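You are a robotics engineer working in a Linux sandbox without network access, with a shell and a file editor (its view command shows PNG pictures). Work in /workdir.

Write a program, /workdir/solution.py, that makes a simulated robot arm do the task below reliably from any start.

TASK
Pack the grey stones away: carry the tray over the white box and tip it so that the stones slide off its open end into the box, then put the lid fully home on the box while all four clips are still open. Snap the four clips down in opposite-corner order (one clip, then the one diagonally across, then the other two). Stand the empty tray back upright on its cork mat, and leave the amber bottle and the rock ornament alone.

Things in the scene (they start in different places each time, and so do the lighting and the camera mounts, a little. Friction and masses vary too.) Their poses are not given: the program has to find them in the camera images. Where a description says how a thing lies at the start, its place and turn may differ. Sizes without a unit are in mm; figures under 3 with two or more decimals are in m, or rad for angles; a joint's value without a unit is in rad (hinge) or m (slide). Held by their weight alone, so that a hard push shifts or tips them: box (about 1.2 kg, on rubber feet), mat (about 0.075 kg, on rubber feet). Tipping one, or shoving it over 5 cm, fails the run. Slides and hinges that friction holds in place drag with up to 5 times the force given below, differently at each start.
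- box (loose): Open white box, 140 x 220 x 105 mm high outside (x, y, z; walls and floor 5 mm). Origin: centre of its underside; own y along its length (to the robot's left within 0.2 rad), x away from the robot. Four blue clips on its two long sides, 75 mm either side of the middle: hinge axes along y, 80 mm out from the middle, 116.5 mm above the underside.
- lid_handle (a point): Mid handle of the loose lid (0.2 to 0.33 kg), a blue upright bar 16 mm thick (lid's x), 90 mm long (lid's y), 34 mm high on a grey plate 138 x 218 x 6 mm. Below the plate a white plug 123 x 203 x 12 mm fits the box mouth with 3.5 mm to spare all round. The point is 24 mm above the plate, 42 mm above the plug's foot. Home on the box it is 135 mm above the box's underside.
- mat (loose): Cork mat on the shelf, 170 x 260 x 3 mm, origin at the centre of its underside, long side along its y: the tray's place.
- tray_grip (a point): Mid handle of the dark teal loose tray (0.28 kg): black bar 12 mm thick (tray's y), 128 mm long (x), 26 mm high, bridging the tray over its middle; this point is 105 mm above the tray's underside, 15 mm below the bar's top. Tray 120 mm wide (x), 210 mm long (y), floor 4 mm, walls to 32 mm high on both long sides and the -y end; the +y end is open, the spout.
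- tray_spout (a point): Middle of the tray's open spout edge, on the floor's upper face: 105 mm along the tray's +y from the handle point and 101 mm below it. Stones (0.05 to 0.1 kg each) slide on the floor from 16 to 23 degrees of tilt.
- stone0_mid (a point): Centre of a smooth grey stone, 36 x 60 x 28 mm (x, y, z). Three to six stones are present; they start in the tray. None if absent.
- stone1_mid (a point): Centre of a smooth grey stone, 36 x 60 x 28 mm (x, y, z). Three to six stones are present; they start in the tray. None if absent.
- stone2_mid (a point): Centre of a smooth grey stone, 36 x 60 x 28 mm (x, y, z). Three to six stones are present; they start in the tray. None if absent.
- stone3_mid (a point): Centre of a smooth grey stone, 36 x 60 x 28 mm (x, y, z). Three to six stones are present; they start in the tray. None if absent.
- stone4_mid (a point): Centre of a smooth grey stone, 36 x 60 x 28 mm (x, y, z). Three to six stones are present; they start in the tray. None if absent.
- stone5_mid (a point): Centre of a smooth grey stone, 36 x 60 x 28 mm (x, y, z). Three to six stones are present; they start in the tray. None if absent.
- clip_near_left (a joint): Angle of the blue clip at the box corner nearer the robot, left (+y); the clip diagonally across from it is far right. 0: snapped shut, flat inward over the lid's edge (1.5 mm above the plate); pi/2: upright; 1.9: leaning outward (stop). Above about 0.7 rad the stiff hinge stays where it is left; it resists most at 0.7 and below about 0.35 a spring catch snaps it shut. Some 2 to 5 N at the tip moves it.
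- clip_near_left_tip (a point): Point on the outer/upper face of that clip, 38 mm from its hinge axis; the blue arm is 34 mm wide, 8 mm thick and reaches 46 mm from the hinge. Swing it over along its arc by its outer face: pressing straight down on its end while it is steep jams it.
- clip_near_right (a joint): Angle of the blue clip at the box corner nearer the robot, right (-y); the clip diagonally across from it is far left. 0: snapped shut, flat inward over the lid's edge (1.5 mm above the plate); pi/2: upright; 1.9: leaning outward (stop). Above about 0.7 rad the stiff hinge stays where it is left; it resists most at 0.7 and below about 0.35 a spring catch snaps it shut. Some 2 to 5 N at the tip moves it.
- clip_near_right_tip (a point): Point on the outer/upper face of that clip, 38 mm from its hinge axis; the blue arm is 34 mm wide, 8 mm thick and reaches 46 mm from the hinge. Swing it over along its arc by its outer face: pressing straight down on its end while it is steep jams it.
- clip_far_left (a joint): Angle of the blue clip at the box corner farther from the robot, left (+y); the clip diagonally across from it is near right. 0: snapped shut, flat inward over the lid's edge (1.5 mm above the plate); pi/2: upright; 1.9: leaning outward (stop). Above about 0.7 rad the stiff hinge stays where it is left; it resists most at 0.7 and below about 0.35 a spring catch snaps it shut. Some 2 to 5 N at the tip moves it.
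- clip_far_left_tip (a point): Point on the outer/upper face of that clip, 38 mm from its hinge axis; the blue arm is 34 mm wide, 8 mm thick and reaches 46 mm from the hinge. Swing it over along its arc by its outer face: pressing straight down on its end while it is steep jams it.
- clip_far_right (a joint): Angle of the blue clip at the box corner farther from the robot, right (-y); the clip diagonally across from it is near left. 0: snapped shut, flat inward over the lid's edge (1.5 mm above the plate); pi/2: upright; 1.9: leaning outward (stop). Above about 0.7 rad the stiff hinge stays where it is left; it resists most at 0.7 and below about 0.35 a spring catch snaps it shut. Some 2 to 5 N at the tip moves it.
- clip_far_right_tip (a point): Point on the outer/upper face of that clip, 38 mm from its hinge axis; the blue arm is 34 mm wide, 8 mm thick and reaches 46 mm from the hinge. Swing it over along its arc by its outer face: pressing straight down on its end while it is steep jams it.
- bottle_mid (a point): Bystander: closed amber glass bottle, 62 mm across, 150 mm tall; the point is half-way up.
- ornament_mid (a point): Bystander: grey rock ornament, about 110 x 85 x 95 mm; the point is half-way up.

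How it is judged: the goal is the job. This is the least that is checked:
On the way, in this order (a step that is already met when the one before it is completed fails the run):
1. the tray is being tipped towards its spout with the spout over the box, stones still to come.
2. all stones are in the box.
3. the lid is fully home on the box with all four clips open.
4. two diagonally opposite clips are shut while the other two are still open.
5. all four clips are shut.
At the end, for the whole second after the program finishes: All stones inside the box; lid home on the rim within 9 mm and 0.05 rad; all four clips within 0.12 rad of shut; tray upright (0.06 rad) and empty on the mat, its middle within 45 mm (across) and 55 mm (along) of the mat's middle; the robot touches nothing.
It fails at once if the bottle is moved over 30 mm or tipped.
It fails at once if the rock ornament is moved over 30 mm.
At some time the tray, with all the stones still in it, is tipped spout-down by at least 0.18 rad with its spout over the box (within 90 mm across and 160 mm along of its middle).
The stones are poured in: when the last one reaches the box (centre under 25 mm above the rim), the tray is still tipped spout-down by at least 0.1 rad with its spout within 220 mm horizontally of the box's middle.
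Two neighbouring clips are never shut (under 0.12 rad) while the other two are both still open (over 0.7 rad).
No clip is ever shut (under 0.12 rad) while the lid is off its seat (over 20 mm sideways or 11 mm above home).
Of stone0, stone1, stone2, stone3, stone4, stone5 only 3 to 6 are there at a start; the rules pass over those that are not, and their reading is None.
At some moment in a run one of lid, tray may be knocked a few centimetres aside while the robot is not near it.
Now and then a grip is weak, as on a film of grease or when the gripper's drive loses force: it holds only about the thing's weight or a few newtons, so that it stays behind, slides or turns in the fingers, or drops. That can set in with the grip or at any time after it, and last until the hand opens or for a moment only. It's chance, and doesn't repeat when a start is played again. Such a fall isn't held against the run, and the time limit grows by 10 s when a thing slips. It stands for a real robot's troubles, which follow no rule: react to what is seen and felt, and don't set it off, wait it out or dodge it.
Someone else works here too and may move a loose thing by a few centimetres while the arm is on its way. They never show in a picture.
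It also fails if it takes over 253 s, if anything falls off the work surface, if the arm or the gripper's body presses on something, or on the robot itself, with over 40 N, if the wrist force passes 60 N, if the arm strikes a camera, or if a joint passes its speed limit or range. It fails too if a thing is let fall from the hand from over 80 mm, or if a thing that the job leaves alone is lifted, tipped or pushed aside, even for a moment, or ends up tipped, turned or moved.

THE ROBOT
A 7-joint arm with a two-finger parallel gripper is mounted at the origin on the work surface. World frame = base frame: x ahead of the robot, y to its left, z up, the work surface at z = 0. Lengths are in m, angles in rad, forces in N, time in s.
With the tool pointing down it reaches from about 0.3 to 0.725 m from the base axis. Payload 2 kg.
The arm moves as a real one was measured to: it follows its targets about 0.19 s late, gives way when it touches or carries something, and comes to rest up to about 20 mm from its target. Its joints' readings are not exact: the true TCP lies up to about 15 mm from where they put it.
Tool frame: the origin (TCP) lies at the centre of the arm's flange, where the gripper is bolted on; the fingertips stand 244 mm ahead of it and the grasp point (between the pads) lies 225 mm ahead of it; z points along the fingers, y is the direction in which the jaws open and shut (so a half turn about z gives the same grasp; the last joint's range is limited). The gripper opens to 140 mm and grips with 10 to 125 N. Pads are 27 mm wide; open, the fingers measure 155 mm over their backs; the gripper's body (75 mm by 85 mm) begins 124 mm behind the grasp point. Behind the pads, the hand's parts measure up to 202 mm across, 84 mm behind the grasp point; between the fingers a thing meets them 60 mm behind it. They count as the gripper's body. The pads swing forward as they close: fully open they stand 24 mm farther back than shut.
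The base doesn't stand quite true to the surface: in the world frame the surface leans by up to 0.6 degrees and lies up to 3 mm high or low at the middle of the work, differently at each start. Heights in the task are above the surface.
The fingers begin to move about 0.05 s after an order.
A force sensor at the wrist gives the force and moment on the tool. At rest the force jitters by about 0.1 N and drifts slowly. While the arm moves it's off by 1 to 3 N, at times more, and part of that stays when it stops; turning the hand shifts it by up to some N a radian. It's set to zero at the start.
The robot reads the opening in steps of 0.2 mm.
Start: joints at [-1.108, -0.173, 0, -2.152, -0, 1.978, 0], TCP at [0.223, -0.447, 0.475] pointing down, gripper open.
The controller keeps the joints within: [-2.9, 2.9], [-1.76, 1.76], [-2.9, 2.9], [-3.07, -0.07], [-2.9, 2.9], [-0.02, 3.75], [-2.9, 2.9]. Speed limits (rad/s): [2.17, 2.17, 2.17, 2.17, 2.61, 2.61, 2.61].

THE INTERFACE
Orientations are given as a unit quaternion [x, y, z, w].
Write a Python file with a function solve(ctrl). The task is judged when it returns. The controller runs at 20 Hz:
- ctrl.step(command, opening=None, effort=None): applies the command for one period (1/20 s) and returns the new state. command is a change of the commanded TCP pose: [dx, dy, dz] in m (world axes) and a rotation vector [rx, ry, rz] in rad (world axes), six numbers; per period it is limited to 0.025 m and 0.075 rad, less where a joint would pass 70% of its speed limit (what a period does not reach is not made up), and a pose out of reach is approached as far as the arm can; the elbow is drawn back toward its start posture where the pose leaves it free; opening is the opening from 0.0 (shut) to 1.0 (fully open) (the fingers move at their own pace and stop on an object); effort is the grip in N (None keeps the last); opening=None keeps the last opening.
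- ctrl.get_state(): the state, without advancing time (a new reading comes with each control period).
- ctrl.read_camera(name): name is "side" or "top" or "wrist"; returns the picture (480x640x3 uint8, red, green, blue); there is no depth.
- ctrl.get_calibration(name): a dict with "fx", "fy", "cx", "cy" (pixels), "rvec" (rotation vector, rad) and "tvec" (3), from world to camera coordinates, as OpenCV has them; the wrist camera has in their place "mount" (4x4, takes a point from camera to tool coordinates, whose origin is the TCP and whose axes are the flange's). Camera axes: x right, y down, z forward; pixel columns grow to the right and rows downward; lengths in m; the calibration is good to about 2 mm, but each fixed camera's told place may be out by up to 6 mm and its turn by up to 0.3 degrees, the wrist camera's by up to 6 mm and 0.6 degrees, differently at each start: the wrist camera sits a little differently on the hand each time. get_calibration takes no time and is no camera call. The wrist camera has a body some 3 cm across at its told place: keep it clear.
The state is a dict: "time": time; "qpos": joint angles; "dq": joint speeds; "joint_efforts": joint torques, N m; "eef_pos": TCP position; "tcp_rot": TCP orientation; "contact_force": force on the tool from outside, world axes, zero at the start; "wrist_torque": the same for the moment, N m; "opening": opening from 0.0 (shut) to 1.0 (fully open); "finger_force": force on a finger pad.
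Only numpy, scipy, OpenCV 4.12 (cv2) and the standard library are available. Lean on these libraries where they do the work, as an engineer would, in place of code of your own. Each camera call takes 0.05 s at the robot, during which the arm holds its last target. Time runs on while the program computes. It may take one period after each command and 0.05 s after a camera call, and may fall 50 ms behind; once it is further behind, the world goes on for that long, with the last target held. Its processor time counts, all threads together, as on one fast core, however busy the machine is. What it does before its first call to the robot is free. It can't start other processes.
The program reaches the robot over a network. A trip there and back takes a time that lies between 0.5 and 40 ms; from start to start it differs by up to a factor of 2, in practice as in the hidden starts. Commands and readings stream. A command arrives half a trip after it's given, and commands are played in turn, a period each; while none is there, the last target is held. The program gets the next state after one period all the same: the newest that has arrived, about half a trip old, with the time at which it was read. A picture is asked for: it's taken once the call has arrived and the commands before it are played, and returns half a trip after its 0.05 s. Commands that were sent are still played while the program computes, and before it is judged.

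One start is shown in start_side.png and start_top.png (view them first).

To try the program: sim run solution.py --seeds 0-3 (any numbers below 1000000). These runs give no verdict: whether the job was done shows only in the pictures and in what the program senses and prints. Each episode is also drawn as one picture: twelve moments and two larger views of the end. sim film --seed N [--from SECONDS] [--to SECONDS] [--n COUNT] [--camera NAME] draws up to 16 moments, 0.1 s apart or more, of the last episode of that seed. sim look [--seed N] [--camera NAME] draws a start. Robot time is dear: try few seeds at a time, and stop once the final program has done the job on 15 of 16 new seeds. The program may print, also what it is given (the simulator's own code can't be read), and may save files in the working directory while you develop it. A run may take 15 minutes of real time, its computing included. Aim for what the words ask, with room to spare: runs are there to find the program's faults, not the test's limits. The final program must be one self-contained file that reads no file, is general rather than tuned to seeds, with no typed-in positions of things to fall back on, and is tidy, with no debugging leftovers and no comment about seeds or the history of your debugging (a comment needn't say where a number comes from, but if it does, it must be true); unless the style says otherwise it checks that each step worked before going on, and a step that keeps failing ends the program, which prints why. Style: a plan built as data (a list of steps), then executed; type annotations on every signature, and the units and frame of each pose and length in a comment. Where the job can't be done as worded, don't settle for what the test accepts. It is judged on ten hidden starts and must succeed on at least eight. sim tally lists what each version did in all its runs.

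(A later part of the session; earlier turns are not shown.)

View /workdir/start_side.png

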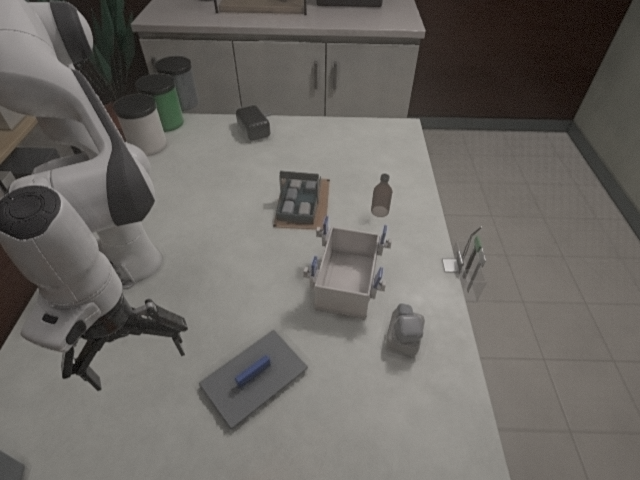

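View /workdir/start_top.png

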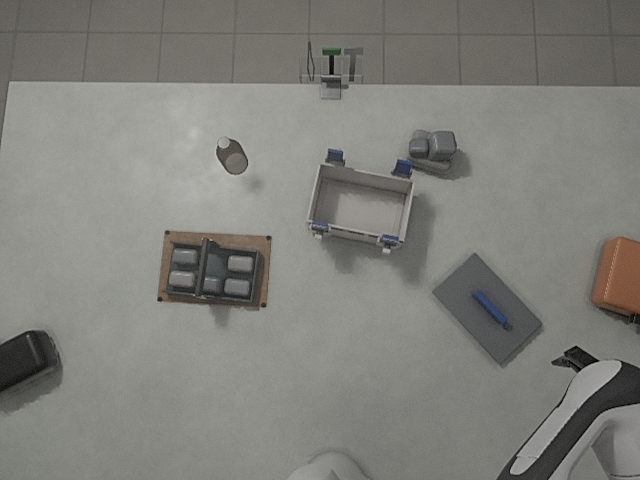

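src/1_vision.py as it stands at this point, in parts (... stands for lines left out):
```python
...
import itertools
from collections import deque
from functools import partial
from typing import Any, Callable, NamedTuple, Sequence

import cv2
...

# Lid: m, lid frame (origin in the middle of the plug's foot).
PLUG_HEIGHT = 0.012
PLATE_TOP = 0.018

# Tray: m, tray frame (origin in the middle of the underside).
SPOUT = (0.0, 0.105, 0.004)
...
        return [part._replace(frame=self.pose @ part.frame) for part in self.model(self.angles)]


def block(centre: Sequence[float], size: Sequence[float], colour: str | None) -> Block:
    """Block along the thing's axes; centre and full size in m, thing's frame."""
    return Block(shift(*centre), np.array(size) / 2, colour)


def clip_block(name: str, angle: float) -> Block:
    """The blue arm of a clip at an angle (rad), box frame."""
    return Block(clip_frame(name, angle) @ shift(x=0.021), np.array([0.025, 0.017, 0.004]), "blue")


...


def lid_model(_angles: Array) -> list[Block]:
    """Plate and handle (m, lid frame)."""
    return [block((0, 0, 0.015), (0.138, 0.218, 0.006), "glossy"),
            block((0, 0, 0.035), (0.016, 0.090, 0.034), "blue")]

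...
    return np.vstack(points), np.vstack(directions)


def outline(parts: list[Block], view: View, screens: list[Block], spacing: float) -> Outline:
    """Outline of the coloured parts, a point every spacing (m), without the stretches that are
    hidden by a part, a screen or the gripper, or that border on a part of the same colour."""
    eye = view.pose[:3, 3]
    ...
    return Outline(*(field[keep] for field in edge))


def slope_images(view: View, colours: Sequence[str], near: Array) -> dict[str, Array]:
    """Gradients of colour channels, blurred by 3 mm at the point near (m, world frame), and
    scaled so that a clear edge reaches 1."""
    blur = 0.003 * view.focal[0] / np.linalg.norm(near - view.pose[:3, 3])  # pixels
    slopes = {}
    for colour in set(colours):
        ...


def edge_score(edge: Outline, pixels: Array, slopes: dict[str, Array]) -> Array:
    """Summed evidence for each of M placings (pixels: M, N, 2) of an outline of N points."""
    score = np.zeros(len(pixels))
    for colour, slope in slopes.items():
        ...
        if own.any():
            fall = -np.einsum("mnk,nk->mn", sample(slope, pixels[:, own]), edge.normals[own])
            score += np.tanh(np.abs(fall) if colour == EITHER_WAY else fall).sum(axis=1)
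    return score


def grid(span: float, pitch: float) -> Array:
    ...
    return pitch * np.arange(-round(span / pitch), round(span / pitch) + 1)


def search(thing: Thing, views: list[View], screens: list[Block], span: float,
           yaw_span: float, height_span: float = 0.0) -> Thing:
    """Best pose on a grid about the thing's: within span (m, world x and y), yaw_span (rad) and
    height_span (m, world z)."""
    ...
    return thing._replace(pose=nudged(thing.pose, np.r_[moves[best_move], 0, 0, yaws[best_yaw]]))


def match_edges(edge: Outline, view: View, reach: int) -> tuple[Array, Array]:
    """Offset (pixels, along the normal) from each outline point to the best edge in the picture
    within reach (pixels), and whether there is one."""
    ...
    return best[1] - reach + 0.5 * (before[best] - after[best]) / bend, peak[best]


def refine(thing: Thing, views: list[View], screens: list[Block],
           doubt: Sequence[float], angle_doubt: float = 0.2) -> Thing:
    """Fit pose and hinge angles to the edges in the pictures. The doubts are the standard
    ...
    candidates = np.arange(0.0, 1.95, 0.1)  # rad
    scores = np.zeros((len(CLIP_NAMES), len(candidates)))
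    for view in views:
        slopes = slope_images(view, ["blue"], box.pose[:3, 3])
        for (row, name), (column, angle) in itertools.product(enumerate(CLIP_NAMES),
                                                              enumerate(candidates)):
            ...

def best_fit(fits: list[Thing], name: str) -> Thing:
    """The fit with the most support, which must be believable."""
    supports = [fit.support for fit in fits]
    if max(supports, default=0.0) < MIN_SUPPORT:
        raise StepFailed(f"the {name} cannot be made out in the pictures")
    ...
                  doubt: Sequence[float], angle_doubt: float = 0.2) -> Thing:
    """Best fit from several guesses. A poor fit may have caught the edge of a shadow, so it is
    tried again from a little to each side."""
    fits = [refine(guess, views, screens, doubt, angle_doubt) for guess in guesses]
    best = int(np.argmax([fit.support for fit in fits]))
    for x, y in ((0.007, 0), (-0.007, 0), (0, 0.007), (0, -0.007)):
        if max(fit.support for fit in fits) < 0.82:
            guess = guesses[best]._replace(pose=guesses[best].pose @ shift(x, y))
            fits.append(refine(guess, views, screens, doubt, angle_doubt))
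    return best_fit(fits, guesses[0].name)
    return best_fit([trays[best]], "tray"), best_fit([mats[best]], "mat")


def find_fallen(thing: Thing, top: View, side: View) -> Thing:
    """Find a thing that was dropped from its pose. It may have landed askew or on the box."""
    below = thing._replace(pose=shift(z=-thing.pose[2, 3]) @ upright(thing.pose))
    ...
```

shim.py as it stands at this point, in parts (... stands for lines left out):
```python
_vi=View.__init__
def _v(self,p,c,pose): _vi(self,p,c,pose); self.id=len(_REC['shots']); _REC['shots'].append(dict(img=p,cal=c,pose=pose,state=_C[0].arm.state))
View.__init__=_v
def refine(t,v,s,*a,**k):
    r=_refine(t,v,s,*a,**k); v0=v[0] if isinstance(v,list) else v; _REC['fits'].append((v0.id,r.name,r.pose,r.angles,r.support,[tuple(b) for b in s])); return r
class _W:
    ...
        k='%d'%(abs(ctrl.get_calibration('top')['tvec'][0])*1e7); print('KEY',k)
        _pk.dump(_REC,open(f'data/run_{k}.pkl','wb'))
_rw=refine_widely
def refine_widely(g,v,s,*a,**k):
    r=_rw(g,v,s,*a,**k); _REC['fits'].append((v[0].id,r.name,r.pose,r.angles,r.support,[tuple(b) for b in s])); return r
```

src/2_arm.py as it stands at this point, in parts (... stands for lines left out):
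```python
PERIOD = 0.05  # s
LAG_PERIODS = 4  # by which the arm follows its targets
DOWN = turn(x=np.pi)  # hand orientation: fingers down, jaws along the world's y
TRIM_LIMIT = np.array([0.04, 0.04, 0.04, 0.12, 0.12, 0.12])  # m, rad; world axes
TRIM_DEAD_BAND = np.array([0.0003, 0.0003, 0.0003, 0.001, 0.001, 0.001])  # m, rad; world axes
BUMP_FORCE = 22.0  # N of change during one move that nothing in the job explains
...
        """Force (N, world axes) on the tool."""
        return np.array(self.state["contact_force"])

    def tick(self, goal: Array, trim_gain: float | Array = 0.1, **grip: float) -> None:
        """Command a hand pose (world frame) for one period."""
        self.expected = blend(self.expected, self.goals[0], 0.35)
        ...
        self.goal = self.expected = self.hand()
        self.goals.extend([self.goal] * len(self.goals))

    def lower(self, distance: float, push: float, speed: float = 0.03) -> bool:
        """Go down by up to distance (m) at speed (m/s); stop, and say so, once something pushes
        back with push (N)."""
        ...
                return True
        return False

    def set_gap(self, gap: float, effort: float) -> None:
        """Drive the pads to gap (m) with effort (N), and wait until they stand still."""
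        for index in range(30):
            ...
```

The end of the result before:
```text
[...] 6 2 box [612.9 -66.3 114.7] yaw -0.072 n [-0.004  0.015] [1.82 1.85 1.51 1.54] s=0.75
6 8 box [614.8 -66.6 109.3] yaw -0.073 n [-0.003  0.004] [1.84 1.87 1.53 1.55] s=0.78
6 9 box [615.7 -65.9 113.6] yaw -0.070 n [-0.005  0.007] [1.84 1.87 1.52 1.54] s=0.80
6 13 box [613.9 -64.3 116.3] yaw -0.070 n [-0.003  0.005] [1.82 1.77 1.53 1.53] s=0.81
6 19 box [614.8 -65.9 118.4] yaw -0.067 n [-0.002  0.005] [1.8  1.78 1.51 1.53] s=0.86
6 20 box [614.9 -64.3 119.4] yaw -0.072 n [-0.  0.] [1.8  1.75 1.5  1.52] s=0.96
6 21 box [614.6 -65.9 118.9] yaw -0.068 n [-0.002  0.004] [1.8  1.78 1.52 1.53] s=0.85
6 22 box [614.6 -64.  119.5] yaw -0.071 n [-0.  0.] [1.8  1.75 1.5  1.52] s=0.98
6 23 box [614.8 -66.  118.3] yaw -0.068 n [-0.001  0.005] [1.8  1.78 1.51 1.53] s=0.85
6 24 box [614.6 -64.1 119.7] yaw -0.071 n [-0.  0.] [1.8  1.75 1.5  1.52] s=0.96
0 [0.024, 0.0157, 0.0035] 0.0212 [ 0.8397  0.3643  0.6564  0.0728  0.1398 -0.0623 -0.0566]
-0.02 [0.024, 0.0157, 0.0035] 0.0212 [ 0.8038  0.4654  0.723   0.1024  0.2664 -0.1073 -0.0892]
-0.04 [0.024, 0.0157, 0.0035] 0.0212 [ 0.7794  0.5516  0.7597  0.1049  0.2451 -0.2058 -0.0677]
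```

```bash
cd /workdir; python3 - <<'E'
from ed import *
s=open('src/1_vision.py').read()
s=rep(s,'''    """The blue arm of a clip at an angle (rad), box frame."""
    return Block(clip_frame(name, angle) @ shift(x=0.021), np.array([0.025, 0.017, 0.004]), "blue")''','''    """The blue arm of a clip at an angle (rad), at the size it has in pictures (m, box frame)."""
    half = np.array([0.0240, 0.0157, 0.0035])
    return Block(clip_frame(name, angle) @ shift(x=0.0212), half, "blue")''')
s=rep(s,'''def slope_images(view: View, colours: Sequence[str], near: Array) -> dict[str, Array]:
    """Gradients of colour channels, blurred by 3 mm at the point near (m, world frame), and
    scaled so that a clear edge reaches 1."""
    blur = 0.003 *''','''def slope_images(view: View, colours: Sequence[str], near: Array,
                 width: float) -> dict[str, Array]:
    """Gradients of colour channels, blurred by width (m) at the point near (m, world frame), and
    scaled so that a clear edge reaches 1."""
    blur = width *''')
s=rep(s,'["blue"], box.pose[:3, 3])','["blue"], box.pose[:3, 3], 0.002)')
s=cut(s,'def search(','def match_edges','''def search(thing: Thing, view: View, screens: list[Block], span: float, yaw_span: float,
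           height_span: float = 0.0, pitch: float = 0.005) -> Thing:
    """Best pose on a grid of pitch (m) about the thing's: within span (m, world x and y),
    yaw_span (rad) and height_span (m, world z)."""
    across = grid(span, pitch)
    moves = np.array(list(itertools.product(across, across, grid(height_span, pitch))))
    colours = [part.colour for part in thing.blocks() if part.colour]
    slopes = slope_images(view, colours, thing.pose[:3, 3], 0.6 * pitch)
    found = []
    for yaw in grid(yaw_span, 10 * pitch):
        turned = thing._replace(pose=nudged(thing.pose, (0, 0, 0, 0, 0, yaw)))
        edge = outline(turned.blocks(), view, screens, 0.012)
        scores = edge_score(edge, view.project(edge.points + moves[:, None]), slopes)
        found.append(turned._replace(pose=shift(*moves[scores.argmax()]) @ turned.pose,
                                     support=scores.max()))
    return max(found, key=SUPPORT)


''')
s=rep(s,'"""Summed evidence for','"""Mean evidence for')
s=rep(s,"    return score\n","    return score / (len(edge.points) + 10)\n")
s=cut(s,'def refine(','def blobs','''def refine(thing: Thing, view: View, screens: list[Block], doubt: Sequence[float],
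           angle_doubt: float = 0.2) -> Thing:
    """Fit pose and hinge angles to the edges in the picture. The doubts are the standard
    deviations of the pose (m, rad; its own axes) and the angles (rad) that the thing comes with."""
    spread = np.r_[doubt, np.full(len(thing.angles), angle_doubt)]

    def changed(values: Array) -> Thing:
        pose = thing.pose @ shift(*values[:3]) @ turn(*values[3:6])
        return thing._replace(pose=pose, angles=thing.angles + values[6:])

    def residuals(values: Array, edge: Outline, targets: Array) -> Array:
        frames = np.array([part.frame for part in changed(values).blocks()])[edge.owner]
        points = np.einsum("nij,nj->ni", frames[:, :3, :3], edge.local) + frames[:, :3, 3]
        miss = np.sum((view.project(points) - targets) * edge.normals, axis=1)  # pixels
        # A Cauchy loss for the edges, but not for the prior.
        return np.r_[0.7 * np.sign(miss) * np.sqrt(np.log1p(miss ** 2)), values / spread]

    values, support = np.zeros(len(spread)), 0.0
    for reach in (7, 4, 2, 2):  # pixels
        edge = outline(changed(values).blocks(), view, screens, 0.004)
        offset, found = match_edges(edge, view, reach)
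        targets = view.project(edge.points) + offset[:, None] * edge.normals
        support = np.sum(found * np.clip(1 - (offset / 3) ** 2, 0, 1)) / max(len(found), 30)
        matches = Outline(*(field[found] for field in edge)), targets[found]
        values = least_squares(residuals, values, args=matches, x_scale=spread,
                               max_nfev=8, ftol=1e-3).x
    return changed(values)._replace(support=float(support))


def read_clips(box: Thing, view: View, screens: list[Block]) -> Thing:
    """The box with the clip angles, out of their whole range, that fit the picture best."""
    slopes = slope_images(view, ["blue"], box.pose[:3, 3], 0.002)

    def evidence(name: str, angle: float) -> float:
        part = clip_block(name, angle)
        edge = outline([part._replace(frame=box.pose @ part.frame)], view, screens, 0.004)
        return edge_score(edge, view.project(edge.points)[None], slopes)[0]

    angles = [max(np.arange(0.0, 1.95, 0.1), key=partial(evidence, name)) for name in CLIP_NAMES]
    return box._replace(angles=np.array(angles))


''')
s=cut(s,'    supports = [fit','def refine_widely','''    best = max(fits, key=SUPPORT, default=None)
    if best is None or best.support < MIN_SUPPORT:
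        raise StepFailed(f"the {name} cannot be made out in the pictures")
    return best


''')
s=rep(s,"views: list[View], screens: list[Block],\n                  doubt","view: View, screens: list[Block],\n                  doubt").replace("guess, views,","guess, view,").replace("[top]","top")
s=rep(s,'''def block(centre''','''SUPPORT = attrgetter("support")


def block(centre''')
s=rep(s,"from typing","from operator import attrgetter\nfrom typing")
s=rep(s,"for fit in fits) < 0.82","for fit in fits) < 0.8")
s=cut(s,'def find_fallen',None,'''def resting(thing: Thing, pose: Array, level: float) -> Thing:
    """The thing at pose (world frame), moved up or down until its lowest corner is at level (m)."""
    lowest = min(part.frame[2, 3] - np.abs(part.frame[2, :3]) @ part.half
                 for part in thing._replace(pose=pose).blocks())
    return thing._replace(pose=shift(z=level - lowest) @ pose)


def find_fallen(thing: Thing, view: View, box: Thing) -> Thing:
    """Find a thing that fell from about its pose: on the surface, against the box, or on it."""
    surface, level = box.pose[2, 3], upright(thing.pose)
    guesses = []
    for height, steepest in ((surface, 1.05), (surface + RIM_HEIGHT - 0.005, 0.45)):
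        angles = grid(steepest, 0.15)
        tilts = [turn(x=angle) for angle in angles] + [turn(y=angle) for angle in angles if angle]
        guesses += [search(resting(thing, level @ tilt, height), view, [], 0.16, 0.7, pitch=0.01)
                    for tilt in tilts]
    fits = []
    for guess in sorted(guesses, key=SUPPORT)[-10:]:
        guess = search(guess, view, box.blocks(), 0.015, 0.1, 0.015)
        fits.append(refine(refine(guess, view, box.blocks(), ANY_TILT), view, box.blocks(), ANY_TILT))
    return best_fit(fits, thing.name)
''')
s=rep(s,'''    """Plate and handle (m, lid frame)."""
    return [block(''','''    """Plug, plate and handle (m, lid frame)."""
    return [block((0, 0, 0.006), (0.123, 0.203, PLUG_HEIGHT), None),
            block(''')
s=rep(s,"PLATE_TOP = 0.018\n","")
open('src/1_vision.py','w').write(s)

s=open('src/2_arm.py').read()
s=cut(s,'    def lower(','    def set_gap','''    def probe(self, travel: Sequence[float], push: float, speed: float) -> bool:
        """Go by travel (m, world axes) at speed (m/s); stop, and say so, once something pushes
        back with push (N)."""
        before, distance = self.force(), np.linalg.norm(travel)
        direction = np.array(travel) / distance
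        sideways_only = TRIM_GAIN * np.r_[1 - direction ** 2, 1, 1, 1]
        count = int(np.ceil(distance / speed / PERIOD))
        for index in range(count + LAG_PERIODS):
            advance = direction * distance / count * (index < count)
            self.tick(shift(*advance) @ self.goal, sideways_only)
            if (before - self.force()) @ direction > push:
                return True
        return False

''')
s=rep(s,"float | Array = 0.1,","float | Array = TRIM_GAIN,")
s=rep(s,"TRIM_LIMIT = np","TRIM_GAIN = 0.1  # share of the hand's error that is added to the command each period\nTRIM_LIMIT = np")
open('src/2_arm.py','w').write(s)
s=open('shim.py').read().replace("v[0].id","v.id");open('shim.py','w').write(s)
E
cat > src/3_job.py <<'E'


# ------------------------------------------------------------------------ looking and handling

CRUISE_HEIGHT = 0.235  # m, world z of the empty hand's grasp point: clear of everything
LOOKOUT_HEIGHT = 0.340  # m, the same: clear even of a tray that has fallen on the box
CARRY_HEIGHT = 0.185  # m above the surface for a carried thing's underside: clear of the clips
WORKING_GAP = 0.070  # m between the pads on the way to a handle or a clip
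GRIP_EFFORT = 80.0  # N
ASKEW = 0.06  # rad of tilt beyond which a thing is not taken to stand flat


class Handle(NamedTuple):
    """Where a thing is held."""
    grasp: Array  # hand pose in the thing's frame
    thickness: float  # m
    clearance: float  # m back along the fingers at which their tips are well clear of it
    play: Sequence[float]  # how freely the held thing moves along (m) and about (rad) its axes


HANDLES = {
    "tray": Handle(hand_down((0, 0, 0.098), 0.0), 0.012, 0.060,
                   (0.01, 0.001, 0.01, 0.002, 0.03, 0.01)),
    "lid": Handle(hand_down((0, 0, 0.042), np.pi / 2), 0.016, 0.050,
                  (0.003, 0.01, 0.01, 0.02, 0.005, 0.01)),
}


def facing(pose: Array, yaw: float) -> Array:
    """The pose or its half turn about its own z, whichever heads nearer to yaw (rad)."""
    return pose if np.cos(yaw_of(pose) - yaw) >= 0 else pose @ turn(z=np.pi)


def at_height(pose: Array, height: float) -> Array:
    """The pose moved up or down to world z = height (m)."""
    return shift(z=height - pose[2, 3]) @ pose


def apart(first: Array, second: Array) -> float:
    """Horizontal distance (m) between two poses in the world frame."""
    return float(np.linalg.norm(first[:2, 3] - second[:2, 3]))


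class Cell:
    """The robot, and what it knows about the things around it."""

    def __init__(self, ctrl: Any) -> None:
        self.ctrl = ctrl
        self.arm = Arm(ctrl)
        self.mount = np.array(ctrl.get_calibration("wrist")["mount"])  # camera pose, tool frame
        self.things: dict[str, Thing] = {}
        self.heading = -np.pi / 2  # rad, world frame: the hand's rough yaw over the box
        self.held: str | None = None
        self.in_hand = np.eye(4)  # pose of the held thing in the hand frame
        self.taken_from = np.eye(4)  # hand pose at the last grip on the surface, world frame
        self.dropped: set[str] = set()  # names of the things that have to be searched for

    def top_view(self) -> View:
        """A new picture from the top camera."""
        calibration = self.ctrl.get_calibration("top")
        pose = np.linalg.inv(shift(*calibration["tvec"]) @ turn(*calibration["rvec"]))
        return View(self.ctrl.read_camera("top"), calibration, pose)

    def wrist_view(self) -> View:
        """A new picture from the wrist camera."""
        picture = self.ctrl.read_camera("wrist")
        self.arm.state = self.ctrl.get_state()
        view = View(picture, self.ctrl.get_calibration("wrist"), self.arm.tool() @ self.mount)
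        view.mask_gripper(self.arm.tool(), self.arm.gap())
        return view

    def screens(self, *names: str) -> list[Block]:
        """The blocks of the named things as they hide others, with a margin (m) to each side."""
        return [part._replace(half=part.half + (0.005, 0.005, 0.0))
                for name in names for part in self.things[name].blocks()]

    def locate(self, name: str, view: View, hidden_by: Sequence[str] = (),
               doubt: Sequence[float] | None = None, angle_doubt: float = 0.2) -> Thing:
        """Find a thing anew in a wrist view, within some centimetres of where it was last seen.
        The doubts are as in refine()."""
        last, screens = self.things[name], self.screens(*hidden_by)
        if doubt is None and tilt_of(last.pose) < ASKEW:
            last, doubt = last._replace(pose=upright(last.pose)), STANDING
        doubt = doubt or ANY_TILT
        rough = search(last, view, screens, 0.085, 0.42, pitch=0.007)
        rough = search(rough, view, screens, 0.015, 0.05, doubt[2])
        self.things[name] = refine_widely([last, rough], view, screens, doubt, angle_doubt)
        return self.things[name]

    def look_at_held(self) -> View:
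        """Measure how the held thing lies in the hand; gives the wrist view it used."""
        view = self.wrist_view()
        handle, hand = HANDLES[self.held], self.arm.hand()
        last = self.things[self.held]._replace(pose=hand @ self.in_hand)
        grasp = facing(handle.grasp, yaw_of(np.linalg.inv(self.in_hand)))
        ideal = last._replace(pose=hand @ np.linalg.inv(grasp))
        thing = refine_widely([ideal, last], view, [], handle.play)
        slide = difference(thing.pose @ grasp, hand)
        if np.linalg.norm(slide[:3]) > 0.018 or np.linalg.norm(slide[3:]) > 0.12:
            raise StepFailed(f"the {self.held} has slipped in the fingers")
        self.things[self.held] = thing
        self.in_hand = np.linalg.inv(hand) @ thing.pose
        return view

    def handle_between_pads(self) -> bool:
        """Whether the pads stand about as far apart as the held thing's handle is thick."""
        thickness = HANDLES[self.held].thickness
        return abs(self.arm.gap() - thickness) < thickness / 2

    def feel_grip(self) -> None:
        """Fail if the fingers no longer squeeze the handle."""
        if not self.handle_between_pads() or self.arm.state["finger_force"] < GRIP_EFFORT / 2:
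            raise StepFailed(f"the grip on the {self.held} has given way")

    def hand_for(self, pose: Array) -> Array:
        """Hand pose that puts the held thing at pose (both world frame)."""
        return pose @ np.linalg.inv(self.in_hand)


def rise(arm: Arm, height: float) -> None:
    """Go straight up until the grasp point is at least at world z = height (m)."""
    if arm.goal[2, 3] < height - 0.005:
        arm.move(at_height(arm.goal, height), bump=np.inf)


def travel(cell: Cell, goal: Array) -> None:
    """Take the empty hand to a pose (world frame), rising clear and opening first."""
    arm = cell.arm
    rise(arm, max(CRUISE_HEIGHT, goal[2, 3]) - 0.02)
    arm.tick(arm.goal, opening=1.0)
    arm.move(goal)
    arm.settle(0.006)


def grasp_pose(thing: Thing, yaw: float) -> Array:
    """Hand pose (world frame) on a thing's handle, heading as near to yaw (rad) as it can."""
    return facing(thing.pose @ HANDLES[thing.name].grasp, yaw)


def approach_pose(thing: Thing) -> Array:
    """Hand pose (world frame) well back from a handle, turned so that the last joint has room."""
    grasp = grasp_pose(thing, np.arctan2(thing.pose[1, 3], thing.pose[0, 3]) / 2)
    back = grasp @ shift(z=-0.12)
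    return at_height(back, max(CRUISE_HEIGHT, back[2, 3]))


def seek(cell: Cell, name: str) -> None:
    """Look from high up for a thing that has fallen."""
    thing = cell.things[name]
    lookout = approach_pose(thing._replace(pose=upright(thing.pose))) @ shift(x=0.03)
    travel(cell, at_height(lookout, LOOKOUT_HEIGHT))
    cell.things[name] = find_fallen(thing, cell.wrist_view(), cell.things["box"])


def hover_over(cell: Cell, name: str) -> View:
    """Bring the empty hand above the tray or the lid and find it; gives the wrist view."""
    if name in cell.dropped:
        seek(cell, name)
    travel(cell, approach_pose(cell.things[name]))
    view = cell.wrist_view()
    cell.dropped.add(name)  # so that the next try searches more widely if it is not found
    cell.locate(name, view, ["box"])
    cell.dropped.remove(name)
    return view


def reach_around(cell: Cell, name: str) -> None:
    """Put the fingers on both sides of a thing's handle, following it if it is moved meanwhile."""
    arm, clearance = cell.arm, HANDLES[name].clearance

    def grasp_as_seen() -> Array:
        return grasp_pose(cell.locate(name, cell.wrist_view(), ["box"]), yaw_of(arm.goal))

    arm.tick(arm.goal, opening=WORKING_GAP / FULL_GAP, effort=GRIP_EFFORT)
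    grasp = grasp_pose(cell.things[name], yaw_of(arm.goal))
    for _ in range(3):
        arm.move(grasp @ shift(z=-clearance), 10.0)
        arm.settle(0.005)
        arm.move(grasp_as_seen() @ shift(z=-clearance), 10.0)
        arm.settle()
        if not arm.probe(clearance * arm.goal[:3, 2], 8.0, 0.06):
            arm.settle()
            grasp = grasp_as_seen()
            miss = np.linalg.inv(grasp) @ arm.hand()
            if np.all(np.abs(miss[:3, 3]) < (0.009, 0.006, 0.008)) and abs(yaw_of(miss)) < 0.06:
                return
        arm.move(arm.goal @ shift(z=-clearance), np.inf)
    raise StepFailed(f"the fingers do not get around the handle of the {name}")


def pick_up(cell: Cell, name: str) -> None:
    """Grip a thing by its handle, lift it a little, and see that it has come along."""
    arm = cell.arm
    hover_over(cell, name)
    reach_around(cell, name)
    arm.set_gap(0.0, GRIP_EFFORT)
    pose = cell.things[name].pose
    if tilt_of(pose) < ASKEW and pose[2, 3] < RIM_HEIGHT / 2:
        cell.taken_from = arm.hand()
    cell.held, cell.in_hand = name, np.linalg.inv(arm.hand()) @ pose
    arm.watch = cell.feel_grip
    arm.move(shift(z=0.03) @ arm.goal)
    arm.settle(0.01)
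    cell.look_at_held()


def hoist(cell: Cell) -> None:
    """Raise the held thing clear of everything, and level it on the way."""
    level = cell.hand_for(upright(cell.arm.goal @ cell.in_hand))
    height = cell.things["box"].pose[2, 3] + CARRY_HEIGHT + np.linalg.inv(cell.in_hand)[2, 3]
    level[:3, 3] = *cell.arm.goal[:2, 3], height
    cell.arm.move(level, np.inf)


def carry(cell: Cell, pose: Array) -> View:
    """Take the held thing high above a pose on the surface (world frame); gives a wrist view."""
    hoist(cell)
    cell.arm.move(cell.hand_for(shift(z=CARRY_HEIGHT) @ pose))
    cell.arm.settle(0.006)
    return cell.look_at_held()


def let_go(cell: Cell) -> None:
    """Open the hand and draw it up."""
    arm = cell.arm
    if cell.held:
        cell.things[cell.held] = cell.things[cell.held]._replace(pose=arm.hand() @ cell.in_hand)
    arm.watch, cell.held = None, None
    arm.relax()
    arm.pause(0.1)
    arm.set_gap(WORKING_GAP, GRIP_EFFORT)
    rise(arm, CRUISE_HEIGHT)


def set_down(cell: Cell, hand: Array) -> None:
    """Lower the held thing until it stands, near the hand pose (world frame), and let go."""
    arm = cell.arm
    arm.move(at_height(hand, arm.goal[2, 3]))
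    arm.move(at_height(hand, min(arm.goal[2, 3], hand[2, 3] + 0.025)))
    if not arm.probe((0, 0, -0.07), 9.0, 0.035):
        raise StepFailed(f"the {cell.held} does not meet the surface")
    let_go(cell)


def recover(cell: Cell) -> None:
    """After a failure, put back what is still held and get the open hand clear."""
    arm = cell.arm
    arm.watch = None
    arm.relax()
    arm.pause(0.4)
    if cell.held and cell.handle_between_pads():
        with contextlib.suppress(StepFailed):
            if apart(cell.taken_from, arm.goal) > 0.02:
                hoist(cell)
            arm.watch = partial(notice_drop, cell)
            set_down(cell, cell.taken_from)
            return
    if cell.held:
        cell.dropped.add(cell.held)
    let_go(cell)


def notice_drop(cell: Cell) -> None:
    """Fail once a weakly held thing has left the fingers."""
    if not cell.handle_between_pads():
        raise StepFailed(f"the {cell.held} has dropped")


def inspect_box(cell: Cell, lid_on: bool) -> View:
    """Measure the box and its clips from above, the jaws across it; gives the wrist view."""
    above = upright(cell.things["box"].pose) @ hand_down((0, 0, CRUISE_HEIGHT), np.pi / 2)
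    travel(cell, facing(above, cell.heading) @ shift(x=0.06))
    view = cell.wrist_view()
    if lid_on:
        cell.locate("lid", view, doubt=ANY_TILT)
    hidden_by, doubt = (["lid"], SAME_LEVEL) if lid_on else ([], None)
    box, screens = cell.locate("box", view, hidden_by, doubt), cell.screens(*hidden_by)
    reread = refine(read_clips(box, view, screens), view, screens, SAME_LEVEL)
    cell.things["box"] = best_fit([box, reread], "box")
    return view


def stone_area(view: View, tray: Thing) -> float:
    """Area (m^2) of the tray's floor that a wrist view shows covered by grey stones."""
    pitch = 0.002  # m
    x, y = np.meshgrid(grid(0.050, pitch), grid(0.094, pitch))  # m, tray frame
    pixels = view.project(transform(tray.pose, np.dstack([x, y, np.full_like(x, 0.010)])))
    red, green, _ = cv2.split(cv2.blur(sample(view.image, pixels), (3, 3)))
    grey = (red > 0.92 * green) & (green > 45) & (sample(view.free, pixels) > 0)
    rays = view.rays(pixels.reshape(-1, 2))
    for part in tray.blocks()[1:]:
        grey &= np.isinf(hit_distance(part, view.pose[:3, 3], rays)).reshape(grey.shape)
    patches = cv2.morphologyEx(grey.astype(np.uint8), cv2.MORPH_OPEN, np.ones((7, 7), np.uint8),
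                               borderValue=0)
    return float(patches.sum()) * pitch ** 2


# --------------------------------------------------------------------------------------- steps

# Names of the steps that a later one can send the plan back to.
LEVEL_STONES = "see that the stones lie below the lid's plug"
PUT_LID_ON = "put the lid on"
CHECK_LID = "see that the lid is home"

CLIP_OPEN = 1.2  # rad, as read from a picture
CLIP_SHUT = 0.3  # rad, as read from a picture; below this the spring catch has taken the clip
STONE_SEEN = 0.0005  # m^2 of grey in the tray, a quarter of a stone's upper face

# Stages of the pour: the spout's y and z (m, box frame) and the tray's tilt (rad).
POUR_ABOVE = (-0.030, CARRY_HEIGHT + SPOUT[2], 0.0)
POUR_READY = (-0.030, 0.128, 0.21)  # between the clips; the stones still hold
POUR_DIPPED = (-0.030, 0.110, 0.23)  # at the rim
POUR_STEEP = (-0.050, 0.098, 0.56)  # in the mouth, so that the stones have little way to fall


def find_things(cell: Cell) -> None:
    """Find lid, box, tray and mat in the top view."""
    top = cell.top_view()
    lid = find_lid(top)
    for thing in (lid, find_box(top, lid), *find_tray_and_mat(top)):
        cell.things[thing.name] = thing


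def calibrate_wrist_camera(cell: Cell) -> None:
    """On the way to the box, correct the camera's mount by where the open pads appear."""
    arm, calibration = cell.arm, cell.ctrl.get_calibration("wrist")
    start = arm.goal
    end = upright(cell.things["box"].pose) @ hand_down((0, 0, CRUISE_HEIGHT), cell.heading)
    arm.set_gap(FULL_GAP, GRIP_EFFORT)
    pictures = []
    for share in (0.3, 0.6, 0.85):
        arm.move(blend(start, end, share))
        pictures.append(cell.ctrl.read_camera("wrist"))
    # Only the fingers stay dark in all of the pictures. This view's "world" is the tool frame.
    view = View(np.max(pictures, axis=0), calibration, np.array(calibration["mount"]))
    pads = Thing("pads", open_pads_model, shift())
    pads = refine_widely([pads, search(pads, view, [], 0.009, 0.0, 0.006, pitch=0.003)], view, [],
                         (0.005, 0.005, 0.005, 0.002, 0.002, 0.006))
    cell.mount = np.linalg.inv(pads.pose) @ view.pose


def check_clips_open(cell: Cell) -> None:
    """Measure the open box and see that no clip is in the way."""
    inspect_box(cell, lid_on=False)
    if cell.things["box"].angles.min() < CLIP_OPEN:
        raise StepFailed("a clip is not open")


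def pouring_pose(box: Thing, along: float, height: float, tilt: float) -> Array:
    """Tray pose (world frame), tipped by tilt (rad), with the spout over the box's centre line at
    y = along and z = height (m, box frame)."""
    spout = upright(box.pose, RIM_HEIGHT) @ shift(0, along, height) @ turn(x=-tilt)
    return spout @ np.linalg.inv(shift(*SPOUT))


def tip_tray(cell: Cell, start: Sequence[float], end: Sequence[float], duration: float,
             bump: float = BUMP_FORCE) -> None:
    """Take the tray from one stage of the pour to another in duration (s); bump as in follow()."""
    def path(share: float) -> Array:
        between = np.add(start, share * np.subtract(end, start))
        return cell.hand_for(pouring_pose(cell.things["box"], *between))

    if not np.allclose(path(0.0), cell.arm.goal):
        cell.arm.move(path(0.0), bump)
    cell.arm.follow(path, duration, bump)


def pour_stones(cell: Cell) -> None:
    """Bring the spout down to the box, then tip the tray briskly: stones that only creep over
    the edge land on end and can stack up above the rim."""
    pick_up(cell, "tray")
    for _ in range(3):
        view = carry(cell, pouring_pose(cell.things["box"], POUR_ABOVE[0], SPOUT[2], 0.0))
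        box = cell.locate("box", view, ["tray"], angle_doubt=0.01)
        with contextlib.suppress(Blocked):
            tip_tray(cell, POUR_ABOVE, POUR_READY, 1.6, 6.0)
            cell.arm.settle()
            again = cell.locate("box", cell.look_at_held(), ["tray"], angle_doubt=0.01)
            if apart(again.pose, box.pose) < 0.01:
                tip_tray(cell, POUR_READY, POUR_DIPPED, 0.7, 6.0)
                break
    else:
        raise StepFailed("the spout does not get to the mouth of the box")
    tip_tray(cell, POUR_DIPPED, POUR_STEEP, 1.0)
    cell.arm.follow(partial(blend, cell.arm.goal, shift(z=0.03) @ cell.arm.goal), 2.0)
    stones_left = stone_area(cell.look_at_held(), cell.things["tray"]) > STONE_SEEN
    hoist(cell)
    if stones_left:
        raise StepFailed("stones are still in the tray")


def stand_tray_on_mat(cell: Cell) -> None:
    """Put the tray in the middle of the mat, until it is seen to stand there."""
    for _ in range(4):
        if cell.held is None:
            mat = cell.locate("mat", hover_over(cell, "tray"), ["tray", "box"])
            offset = np.linalg.inv(mat.pose) @ cell.things["tray"].pose
            if np.abs(offset[:3, 3]).max() < 0.02 and abs(yaw_of(offset)) < 0.2:
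                return
            pick_up(cell, "tray")
        view = carry(cell, upright(cell.things["mat"].pose) @ shift(x=0.05))
        mat = cell.locate("mat", view, ["tray", "box"])
        set_down(cell, cell.hand_for(upright(mat.pose) @ shift(z=MAT_THICKNESS)))
    raise StepFailed("the tray does not stay in the middle of the mat")


def level_stones(cell: Cell) -> None:
    """Comb through the box just below the depth of the lid's plug, which topples any stone that
    stands too high, until the fingers meet nothing."""
    arm = cell.arm
    cell.heading = np.copysign(np.pi / 2, yaw_of(approach_pose(cell.things["lid"])))
    check_clips_open(cell)
    box = upright(cell.things["box"].pose, RIM_HEIGHT)
    touched = False
    for gap, end in COMB_PASSES:
        pass


def lid_offset(cell: Cell, lid: Array) -> Array:
    """A lid pose (world frame) as seen from its seat on the box."""
    return np.linalg.inv(cell.things["box"].pose @ shift(z=RIM_HEIGHT - PLUG_HEIGHT)) @ lid


def over_seat(cell: Cell, above: float) -> Array:
    """Pose (world frame) for the held lid that much (m) above its seat."""
    pose = cell.things["box"].pose @ shift(z=RIM_HEIGHT - PLUG_HEIGHT + above)
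    return facing(pose, yaw_of(hand_down((0, 0, 0), cell.heading) @ cell.in_hand))


def aim_lid(cell: Cell, above: float) -> None:
    """Centre the lid, held that much (m) above its seat, by the clips that show beside it."""
    cell.arm.settle()
    box = refine(cell.things["box"], cell.look_at_held(), cell.screens("lid"), UNMOVED, 0.005)
    print("DBG aim", np.round(difference(box.pose, cell.things["box"].pose)[:2] * 1e3, 1), round(box.support, 2))
    if box.support < MIN_SUPPORT:
        raise Blocked("the box is no longer under the lid")
    cell.things["box"] = box
    cell.arm.move(cell.hand_for(over_seat(cell, above)))
    cell.arm.settle(0.0012)


def seat_lid(cell: Cell) -> None:
    """Lower the held lid between the clips and feel its plug into the mouth of the box."""
    arm = cell.arm
    arm.move(cell.hand_for(over_seat(cell, 0.088)))
    arm.move(cell.hand_for(over_seat(cell, 0.066)), 6.0)
    aim_lid(cell, 0.066)
    if arm.probe((0, 0, -0.026), 4.0, 0.04):
        raise Blocked("the lid does not pass between the clips")
    aim_lid(cell, 0.040)
    arm.probe((0, 0, -0.070), 6.0, 0.03)
    pressed = arm.goal
    for index in range(80):  # a widening circle, in case the plug stands on the rim
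        radius, phase = 0.0002 * index, 0.25 * index  # m, rad
        arm.tick(shift(radius * np.cos(phase), radius * np.sin(phase)) @ pressed, 0.0)
        if lid_offset(cell, arm.hand() @ cell.in_hand)[2, 3] < 0.003:
            print("DBG seated", index, np.round(lid_offset(cell, arm.hand() @ cell.in_hand)[:3, 3] * 1e3, 1))
            return
    raise Blocked("the plug does not enter the box")


def put_lid_on(cell: Cell) -> None:
    """Fetch the lid and seat it; if that fails, measure the box from beside it and try again."""
    pick_up(cell, "lid")
    hoist(cell)
    for attempt in range(3):
        if attempt:
            beside = shift(x=-0.13) @ upright(over_seat(cell, PLUG_HEIGHT - RIM_HEIGHT))
            beside = shift(*(0.03 * cell.hand_for(beside)[:3, 0])) @ beside
            cell.locate("box", carry(cell, beside), ["lid"], SAME_LEVEL, 0.005)
        try:
            seat_lid(cell)
        except Blocked as failure:
            print(f"         {failure}")
            cell.arm.relax()
        else:
            let_go(cell)
            return
    raise StepFailed("the lid does not go home", go_back_to=LEVEL_STONES)


def check_lid_home(cell: Cell) -> None:
    """Measure the closed box and its clips, and see that the lid lies flat on its seat."""
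    view = inspect_box(cell, lid_on=True)
    box = cell.things["box"]
    lid = refine(cell.things["lid"], view, box.blocks()[:len(CLIP_NAMES)], ANY_TILT)
    offset = lid_offset(cell, lid.pose)
    print("DBG lid offset", np.round(offset[:3, 3] * 1e3, 1), np.round(offset[:2, 2], 3), np.round(cell.things["box"].angles, 2))
    if np.abs(offset[:2, 3]).max() > 0.007 or offset[2, 3] > 0.004 or tilt_of(offset) > 0.045:
        can_lift = box.angles.min() > CLIP_OPEN
        raise StepFailed("the lid is not home", go_back_to=PUT_LID_ON if can_lift else None)


def at_clip(cell: Cell, name: str, angle: float, radius: float, stand_off: float = 0.0) -> Array:
    """Hand pose (world frame) astride a clip at angle (rad), with the outer fingertip radius (m)
    from the hinge and stand_off (m, along the box's x) outside the clip's outer face."""
    x, y, z = transform(clip_frame(name, angle), np.array([radius, 0.0, 0.004]))
    x -= CLIP_SIDES[name][0] * (WORKING_GAP / 2 - stand_off)
    return across_box(cell, (x, y, z), WORKING_GAP)


def shut_clip(name: str, cell: Cell) -> None:
    """Straddle a clip and swing it over along its arc with the tip of the outer finger."""
    arm, index = cell.arm, CLIP_NAMES.index(name)
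    box, lid = cell.things["box"], cell.things["lid"]
    angle = box.angles[index]
    if angle < CLIP_SHUT:
        return

    def swing(share: float) -> Array:
        # The finger slides a little towards the hinge, so that its friction holds the box down.
        return at_clip(cell, name, angle + share * (0.05 - angle), 0.038 - 0.008 * share)

    start = at_clip(cell, name, angle, 0.038, 0.012)
    arm.tick(arm.goal, opening=WORKING_GAP / FULL_GAP, effort=GRIP_EFFORT)
    arm.move(at_height(start, box.pose[2, 3] + 0.195))
    arm.settle()
    if arm.probe(start[:3, 3] - arm.goal[:3, 3], 5.0, 0.05):
        raise StepFailed(f"the finger landed on the {name} clip", go_back_to=CHECK_LID)
    if apart(cell.locate("lid", cell.wrist_view(), doubt=SAME_LEVEL).pose, lid.pose) > 0.009:
        raise StepFailed("the box has been moved", go_back_to=CHECK_LID)
    arm.move(swing(0.0))
    arm.follow(swing, 2.5)
    arm.relax()
    check_lid_home(cell)
    if cell.things["box"].angles[index] > CLIP_SHUT:
        raise StepFailed(f"the {name} clip is not shut")


# ---------------------------------------------------------------------------------------- plan

class Step(NamedTuple):
    """A part of the job. Its action checks its own result and raises StepFailed if it is wrong."""
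    name: str
    action: Callable[[Cell], None]
    tries: int = 4


PLAN = [
    Step("find the things", find_things),
    Step("calibrate the wrist camera", calibrate_wrist_camera),
    Step("measure the open box", check_clips_open),
    Step("pour the stones", pour_stones),
    Step("stand the tray on its mat", stand_tray_on_mat),
    Step(LEVEL_STONES, level_stones),
    Step(PUT_LID_ON, put_lid_on),
    Step(CHECK_LID, check_lid_home),
    *(Step(f"shut the {name} clip", partial(shut_clip, name)) for name in CLIP_NAMES),
    Step("see that the tray is still on its mat", stand_tray_on_mat),
]


def solve(ctrl: Any) -> None:
    """Work through the plan, repeating what fails until a step has used up its tries."""
    cell = Cell(ctrl)
    names = [step.name for step in PLAN]
    failures = dict.fromkeys(names, 0)
    index = 0
    while index < len(PLAN):
        step = PLAN[index]
        try:
            step.action(cell)
        except StepFailed as failure:
            print(f"{cell.arm.state['time']:5.1f} s  failed: {step.name}: {failure}")
            failures[step.name] += 1
            recover(cell)
            if failures[step.name] >= step.tries:
                print(f"Giving up: could not {step.name} in {step.tries} tries: {failure}")
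                return
            index = names.index(failure.go_back_to or step.name)
        else:
            print(f"{cell.arm.state['time']:5.1f} s  done: {step.name}")
            index += 1
    print("The job is done.")
E
python3 - <<'E'
from ed import *
s=open('src/3_job.py').read()
s=cut(s,'def level_stones','def lid_offset','''def across_box(cell: Cell, tips: Sequence[float], gap: float) -> Array:
    """Hand pose (world frame) with the jaws across the box and gap (m) apart, and the point
    between the fingertips at tips (m, box frame)."""
    hand = hand_down(tips, np.pi / 2) @ shift(z=GRASP_DEPTH - tip_depth(gap))
    return facing(upright(cell.things["box"].pose, RIM_HEIGHT) @ hand, cell.heading)


def comb(cell: Cell, start: float) -> bool:
    """Dip the fingers into the box at y = start (m, box frame), and draw them to the other end
    wide apart and back close together. Says whether they got through."""
    arm = cell.arm
    wide, narrow = 0.074, 0.020  # m between the pads: no stone escapes both
    depth = RIM_HEIGHT - PLUG_HEIGHT - 0.003  # m, box z of the fingertips
    arm.tick(arm.goal, opening=wide / FULL_GAP, effort=GRIP_EFFORT)
    arm.move(across_box(cell, (0, start, 0.180), wide))
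    through = not arm.probe((0, 0, depth - 0.180), 4.0, 0.08)
    for gap, end in ((wide, -start), (narrow, start)):
        if through:
            goal = across_box(cell, (0, end, depth), gap)
            arm.tick(at_height(arm.goal, goal[2, 3]))
            arm.set_gap(gap, 10.0)
            through = not arm.probe(goal[:3, 3] - arm.goal[:3, 3], 4.0, 0.08)
    arm.relax()
    arm.set_gap(arm.gap() + 0.008, 10.0)  # frees a stone that the pads may have closed on
    rise(arm, CRUISE_HEIGHT)
    return through


def level_stones(cell: Cell) -> None:
    """Comb through the filled box at the depth of the lid's plug, which topples any stone that
    stands too high."""
    cell.heading = np.copysign(np.pi / 2, yaw_of(approach_pose(cell.things["lid"])))
    for start in (-0.075, 0.075):
        check_clips_open(cell)
        if comb(cell, start):
            return
    print("         a stone stays in the fingers' way; the lid will show whether it fits")


''')
s=rep(s,'''            if apart(cell.taken_from, arm.goal) > 0.02:
                hoist(cell)
            arm.watch = partial(notice_drop, cell)
''','''            arm.watch = partial(cell.feel_grip, least=0.0)
            if apart(cell.taken_from, arm.goal) > 0.02:
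                hoist(cell)
''')
s=cut(s,'def notice_drop','def inspect_box','')
s=rep(s,'''    def feel_grip(self) -> None:
        """Fail if the fingers no longer squeeze the handle."""''','''    def feel_grip(self, least: float = GRIP_EFFORT / 2) -> None:
        """Fail unless the fingers still squeeze the handle with the least force (N)."""''')
s=rep(s,'"finger_force"] < GRIP_EFFORT / 2:','"finger_force"] < least:')
s=rep(s,'''LEVEL_STONES = "see that the stones lie below the lid's plug"''','LEVEL_STONES = "level the stones"')
s=rep(s,'''    cell.arm.follow(partial(blend, cell.arm.goal, shift(z=0.03) @ cell.arm.goal), 2.0)
''','''    cell.arm.settle(0.0, patience=1.0)
    cell.arm.move(shift(z=0.035) @ cell.arm.goal)  # frees a stone that rests on the heap
    cell.arm.settle(0.006)
''')
open('src/3_job.py','w').write(s)
E
cat > a10.py <<'E'
from dv import *
for n in sys.argv[1:]:
    R=load(n);F={}
    for f in R['fits']:
        if f[1]=='tray' and f[0] and R['shots'][f[0]]['state']['opening']<.2 and (f[0] not in F or f[4]>F[f[0]][4]): F[f[0]]=f
    print(n,[(i,round(stone_area(vw(R,i),th(f))*1e6)) for i,f in F.items()])
E
python3 a10.py 0 1 2 3 4 5 6; python3 a2.py | cut -c1-220; ./go.sh 6-7;  sim tally | tail -2
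```

```text
0 [(10, 6008), (11, 6020), (12, 6268), (13, 0), (14, 0)]
1 [(6, 10576), (7, 11240), (8, 11496), (9, 0), (10, 0), (15, 0), (16, 0)]
2 [(6, 7100), (7, 7312), (8, 7456), (9, 7588), (10, 0), (11, 0), (33, 0), (34, 0), (35, 0)]
3 [(6, 5404), (7, 5352), (8, 5332), (9, 5528), (10, 0), (11, 0), (16, 0), (17, 0), (18, 0)]
4 [(6, 7460), (7, 7688), (8, 7268), (9, 7276), (10, 0), (11, 0)]
5 [(6, 2788), (7, 2748), (8, 2812), (9, 2672), (10, 0), (11, 0), (35, 0), (36, 0), (37, 0)]
6 [(6, 10524), (7, 10564), (8, 9596), (9, 9812), (10, 0), (11, 0)]
0 1.08 [('lid', [620.0, 364.0], -1.01, 0.92), ('box', [606.0, 56.0], -0.2, 0.94), ('tray', [504.0, -219.0], 0.25, 0.78), ('mat', [518.0, -224.0], 0.14, 0.89)]
1 1.06 [('lid', [571.0, 265.0], -0.29, 0.87), ('box', [540.0, -8.0], 0.18, 0.92), ('tray', [425.0, -328.0], -0.14, 0.86), ('mat', [412.0, -321.0], -0.06, 0.73)]
2 1.03 [('lid', [514.0, 386.0], -0.26, 0.95), ('box', [585.0, 94.0], -0.16, 0.93), ('tray', [460.0, -345.0], -0.17, 0.86), ('mat', [457.0, -341.0], -0.26, 0.79)]
3 0.86 [('lid', [351.0, 266.0], 1.37, 0.93), ('box', [595.0, 94.0], 0.03, 0.84), ('tray', [421.0, -245.0], -0.24, 0.85), ('mat', [420.0, -253.0], -0.21, 0.87)]
4 1.06 [('lid', [458.0, 398.0], 1.23, 0.94), ('box', [562.0, 61.0], -0.17, 0.88), ('tray', [498.0, -240.0], -0.11, 0.84), ('mat', [479.0, -253.0], -0.2, 0.78)]
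5 0.89 [('lid', [513.0, -352.0], 1.12, 0.79), ('box', [577.0, -84.0], -0.09, 0.93), ('tray', [537.0, 271.0], -0.3, 0.82), ('mat', [517.0, 267.0], -0.28, 0.67)]
6 1.05 [('lid', [388.0, -309.0], -0.92, 0.85), ('box', [605.0, -56.0], -0.05, 0.9), ('tray', [510.0, 363.0], -0.18, 0.84), ('mat', [492.0, 356.0], -0.1, 0.7)]
7 1.27 [('lid', [476.0, 283.0], -1.05, 0.93), ('box', [571.0, -41.0], -0.11, 0.88), ('tray', [414.0, -422.0], 0.29, 0.89), ('mat', [419.0, -422.0], 0.2, 0.88)]
8 1.3 [('lid', [364.0, -427.0], -1.42, 0.84), ('box', [619.0, 33.0], 0.11, 0.91), ('tray', [452.0, 442.0], -0.13, 0.9), ('mat', [459.0, 433.0], -0.08, 0.89)]
9 1.26 [('lid', [545.0, -322.0], 1.55, 0.88), ('box', [566.0, -77.0], 0.11, 0.96), ('tray', [480.0, 280.0], 0.2, 0.81), ('mat', [476.0, 257.0], 0.25, 0.85)]
10 1.06 [('lid', [408.0, 292.0], -1.53, 0.8), ('box', [598.0, 24.0], -0.14, 0.91), ('tray', [443.0, -310.0], 0.13, 0.87), ('mat', [435.0, -322.0], 0.2, 0.88)]
11 1.27 [('lid', [407.0, -361.0], 1.41, 0.82), ('box', [519.0, -58.0], -0.19, 0.81), ('tray', [515.0, 284.0], -0.18, 0.76), ('mat', [518.0, 287.0], -0.22, 0.91)]
12 1.09 [('lid', [423.0, 385.0], 0.66, 0.91), ('box', [554.0, 93.0], -0.13, 0.96), ('tray', [603.0, -250.0], -0.24, 0.91), ('mat', [613.0, -251.0], -0.23, 0.9)]
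13 0.86 [('lid', [443.0, 322.0], 0.45, 0.94), ('box', [566.0, 65.0], -0.1, 0.93), ('tray', [448.0, -245.0], -0.3, 0.81), ('mat', [443.0, -254.0], -0.3, 0.86)]
seed 6: ran (156.09 s, 10.0 s of it while the program computed)
  peaks (forces smoothed over 0.04 s; joint_speed as a share of its limit): {'wrist_N': 13.82, 'joint_speed': 0.54}; upsets: ['lid knocked at 18.4 s']
  printed:
      0.0 s  done: find the things
      6.4 s  done: calibrate the wrist camera
      8.0 s  done: measure the open box
     17.9 s  failed: pour the stones: the grip on the tray has given way
     47.7 s  done: pour the stones
     57.4 s  done: stand the tray on its mat
     71.2 s  done: level the stones
    DBG aim [ 1.1 -0.2] 0.9
    DBG aim [-0.4  0.4] 0.85
    DBG seated 0 [-0.1 -0.5 -1.9]
     92.8 s  done: put the lid on
    DBG lid offset [ 0.9 -1.  -0. ] [-0.012  0.016] [1.83 1.79 1.53 1.54]
     94.3 s  done: see that the lid is home
    DBG lid offset [ 0.8 -1.  -0.2] [-0.015  0.018] [0.03 1.78 1.53 1.53]
    102.6 s  done: shut the near left clip
    DBG lid offset [ 1.2 -1.5 -0.2] [-0.015  0.019] [-0.01  0.15  1.52  1.55]
    112.3 s  done: shut the far right clip
    DBG lid offset [ 1.5 -2.1 -0.6] [-0.016  0.011] [-0.07  0.15  0.75  1.55]
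    121.8 s  failed: shut the near right clip: the near right clip is not shut
    DBG lid offset [ 1.3 -2.8  0.1] [-0.014  0.015] [-0.08  0.56  0.5   1.55]
    132.5 s  failed: shut the near right clip: the near right clip is not shut
    DBG lid offset [ 1.2 -2.6  0.2] [-0.013  0.011] [-0.08  0.56  0.5   1.55]
    143.0 s  failed: shut the near right clip: the near right clip is not shut
    DBG lid offset [ 1.3 -2.7  0.2] [-0.014  0.013] [-0.08  0.56  0.5   1.55]
    153.4 s  failed: shut the near right clip: the near right clip is not shut
    Giving up: could not shut the near right clip in 4 tries: the near right clip is not shut
    KEY 23838
seed 7: ran (77.14 s, 5.84 s of it while the program computed)
  peaks (forces smoothed over 0.04 s; joint_speed as a share of its limit): {'wrist_N': 8.69, 'joint_speed': 0.55}; upsets: ['lid knocked at 28.1 s']
  printed:
      0.0 s  done: find the things
      6.6 s  done: calibrate the wrist camera
      8.1 s  done: measure the open box
     19.2 s  failed: pour the stones: the tray has slipped in the fingers
     31.4 s  failed: pour the stones: the tray has slipped in the fingers
     47.9 s  failed: pour the stones: the tray has slipped in the fingers
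     68.1 s  failed: pour the stones: the tray has slipped in the fingers
    Giving up: could not pour the stones in 4 tries: the tray has slipped in the fingers
    KEY 314645
seed 6 drawn, picture: /workdir/pics/film_25_6.png
seed 7 drawn, picture: /workdir/pics/film_25_7.png
2 run

version 9, dev.py: 2 runs, on seeds 6-7; peak wrist force 14 N, highest fall 37 mm, largest shift of a thing to be left alone 0 mm
The program as it stands hasn't run.
```

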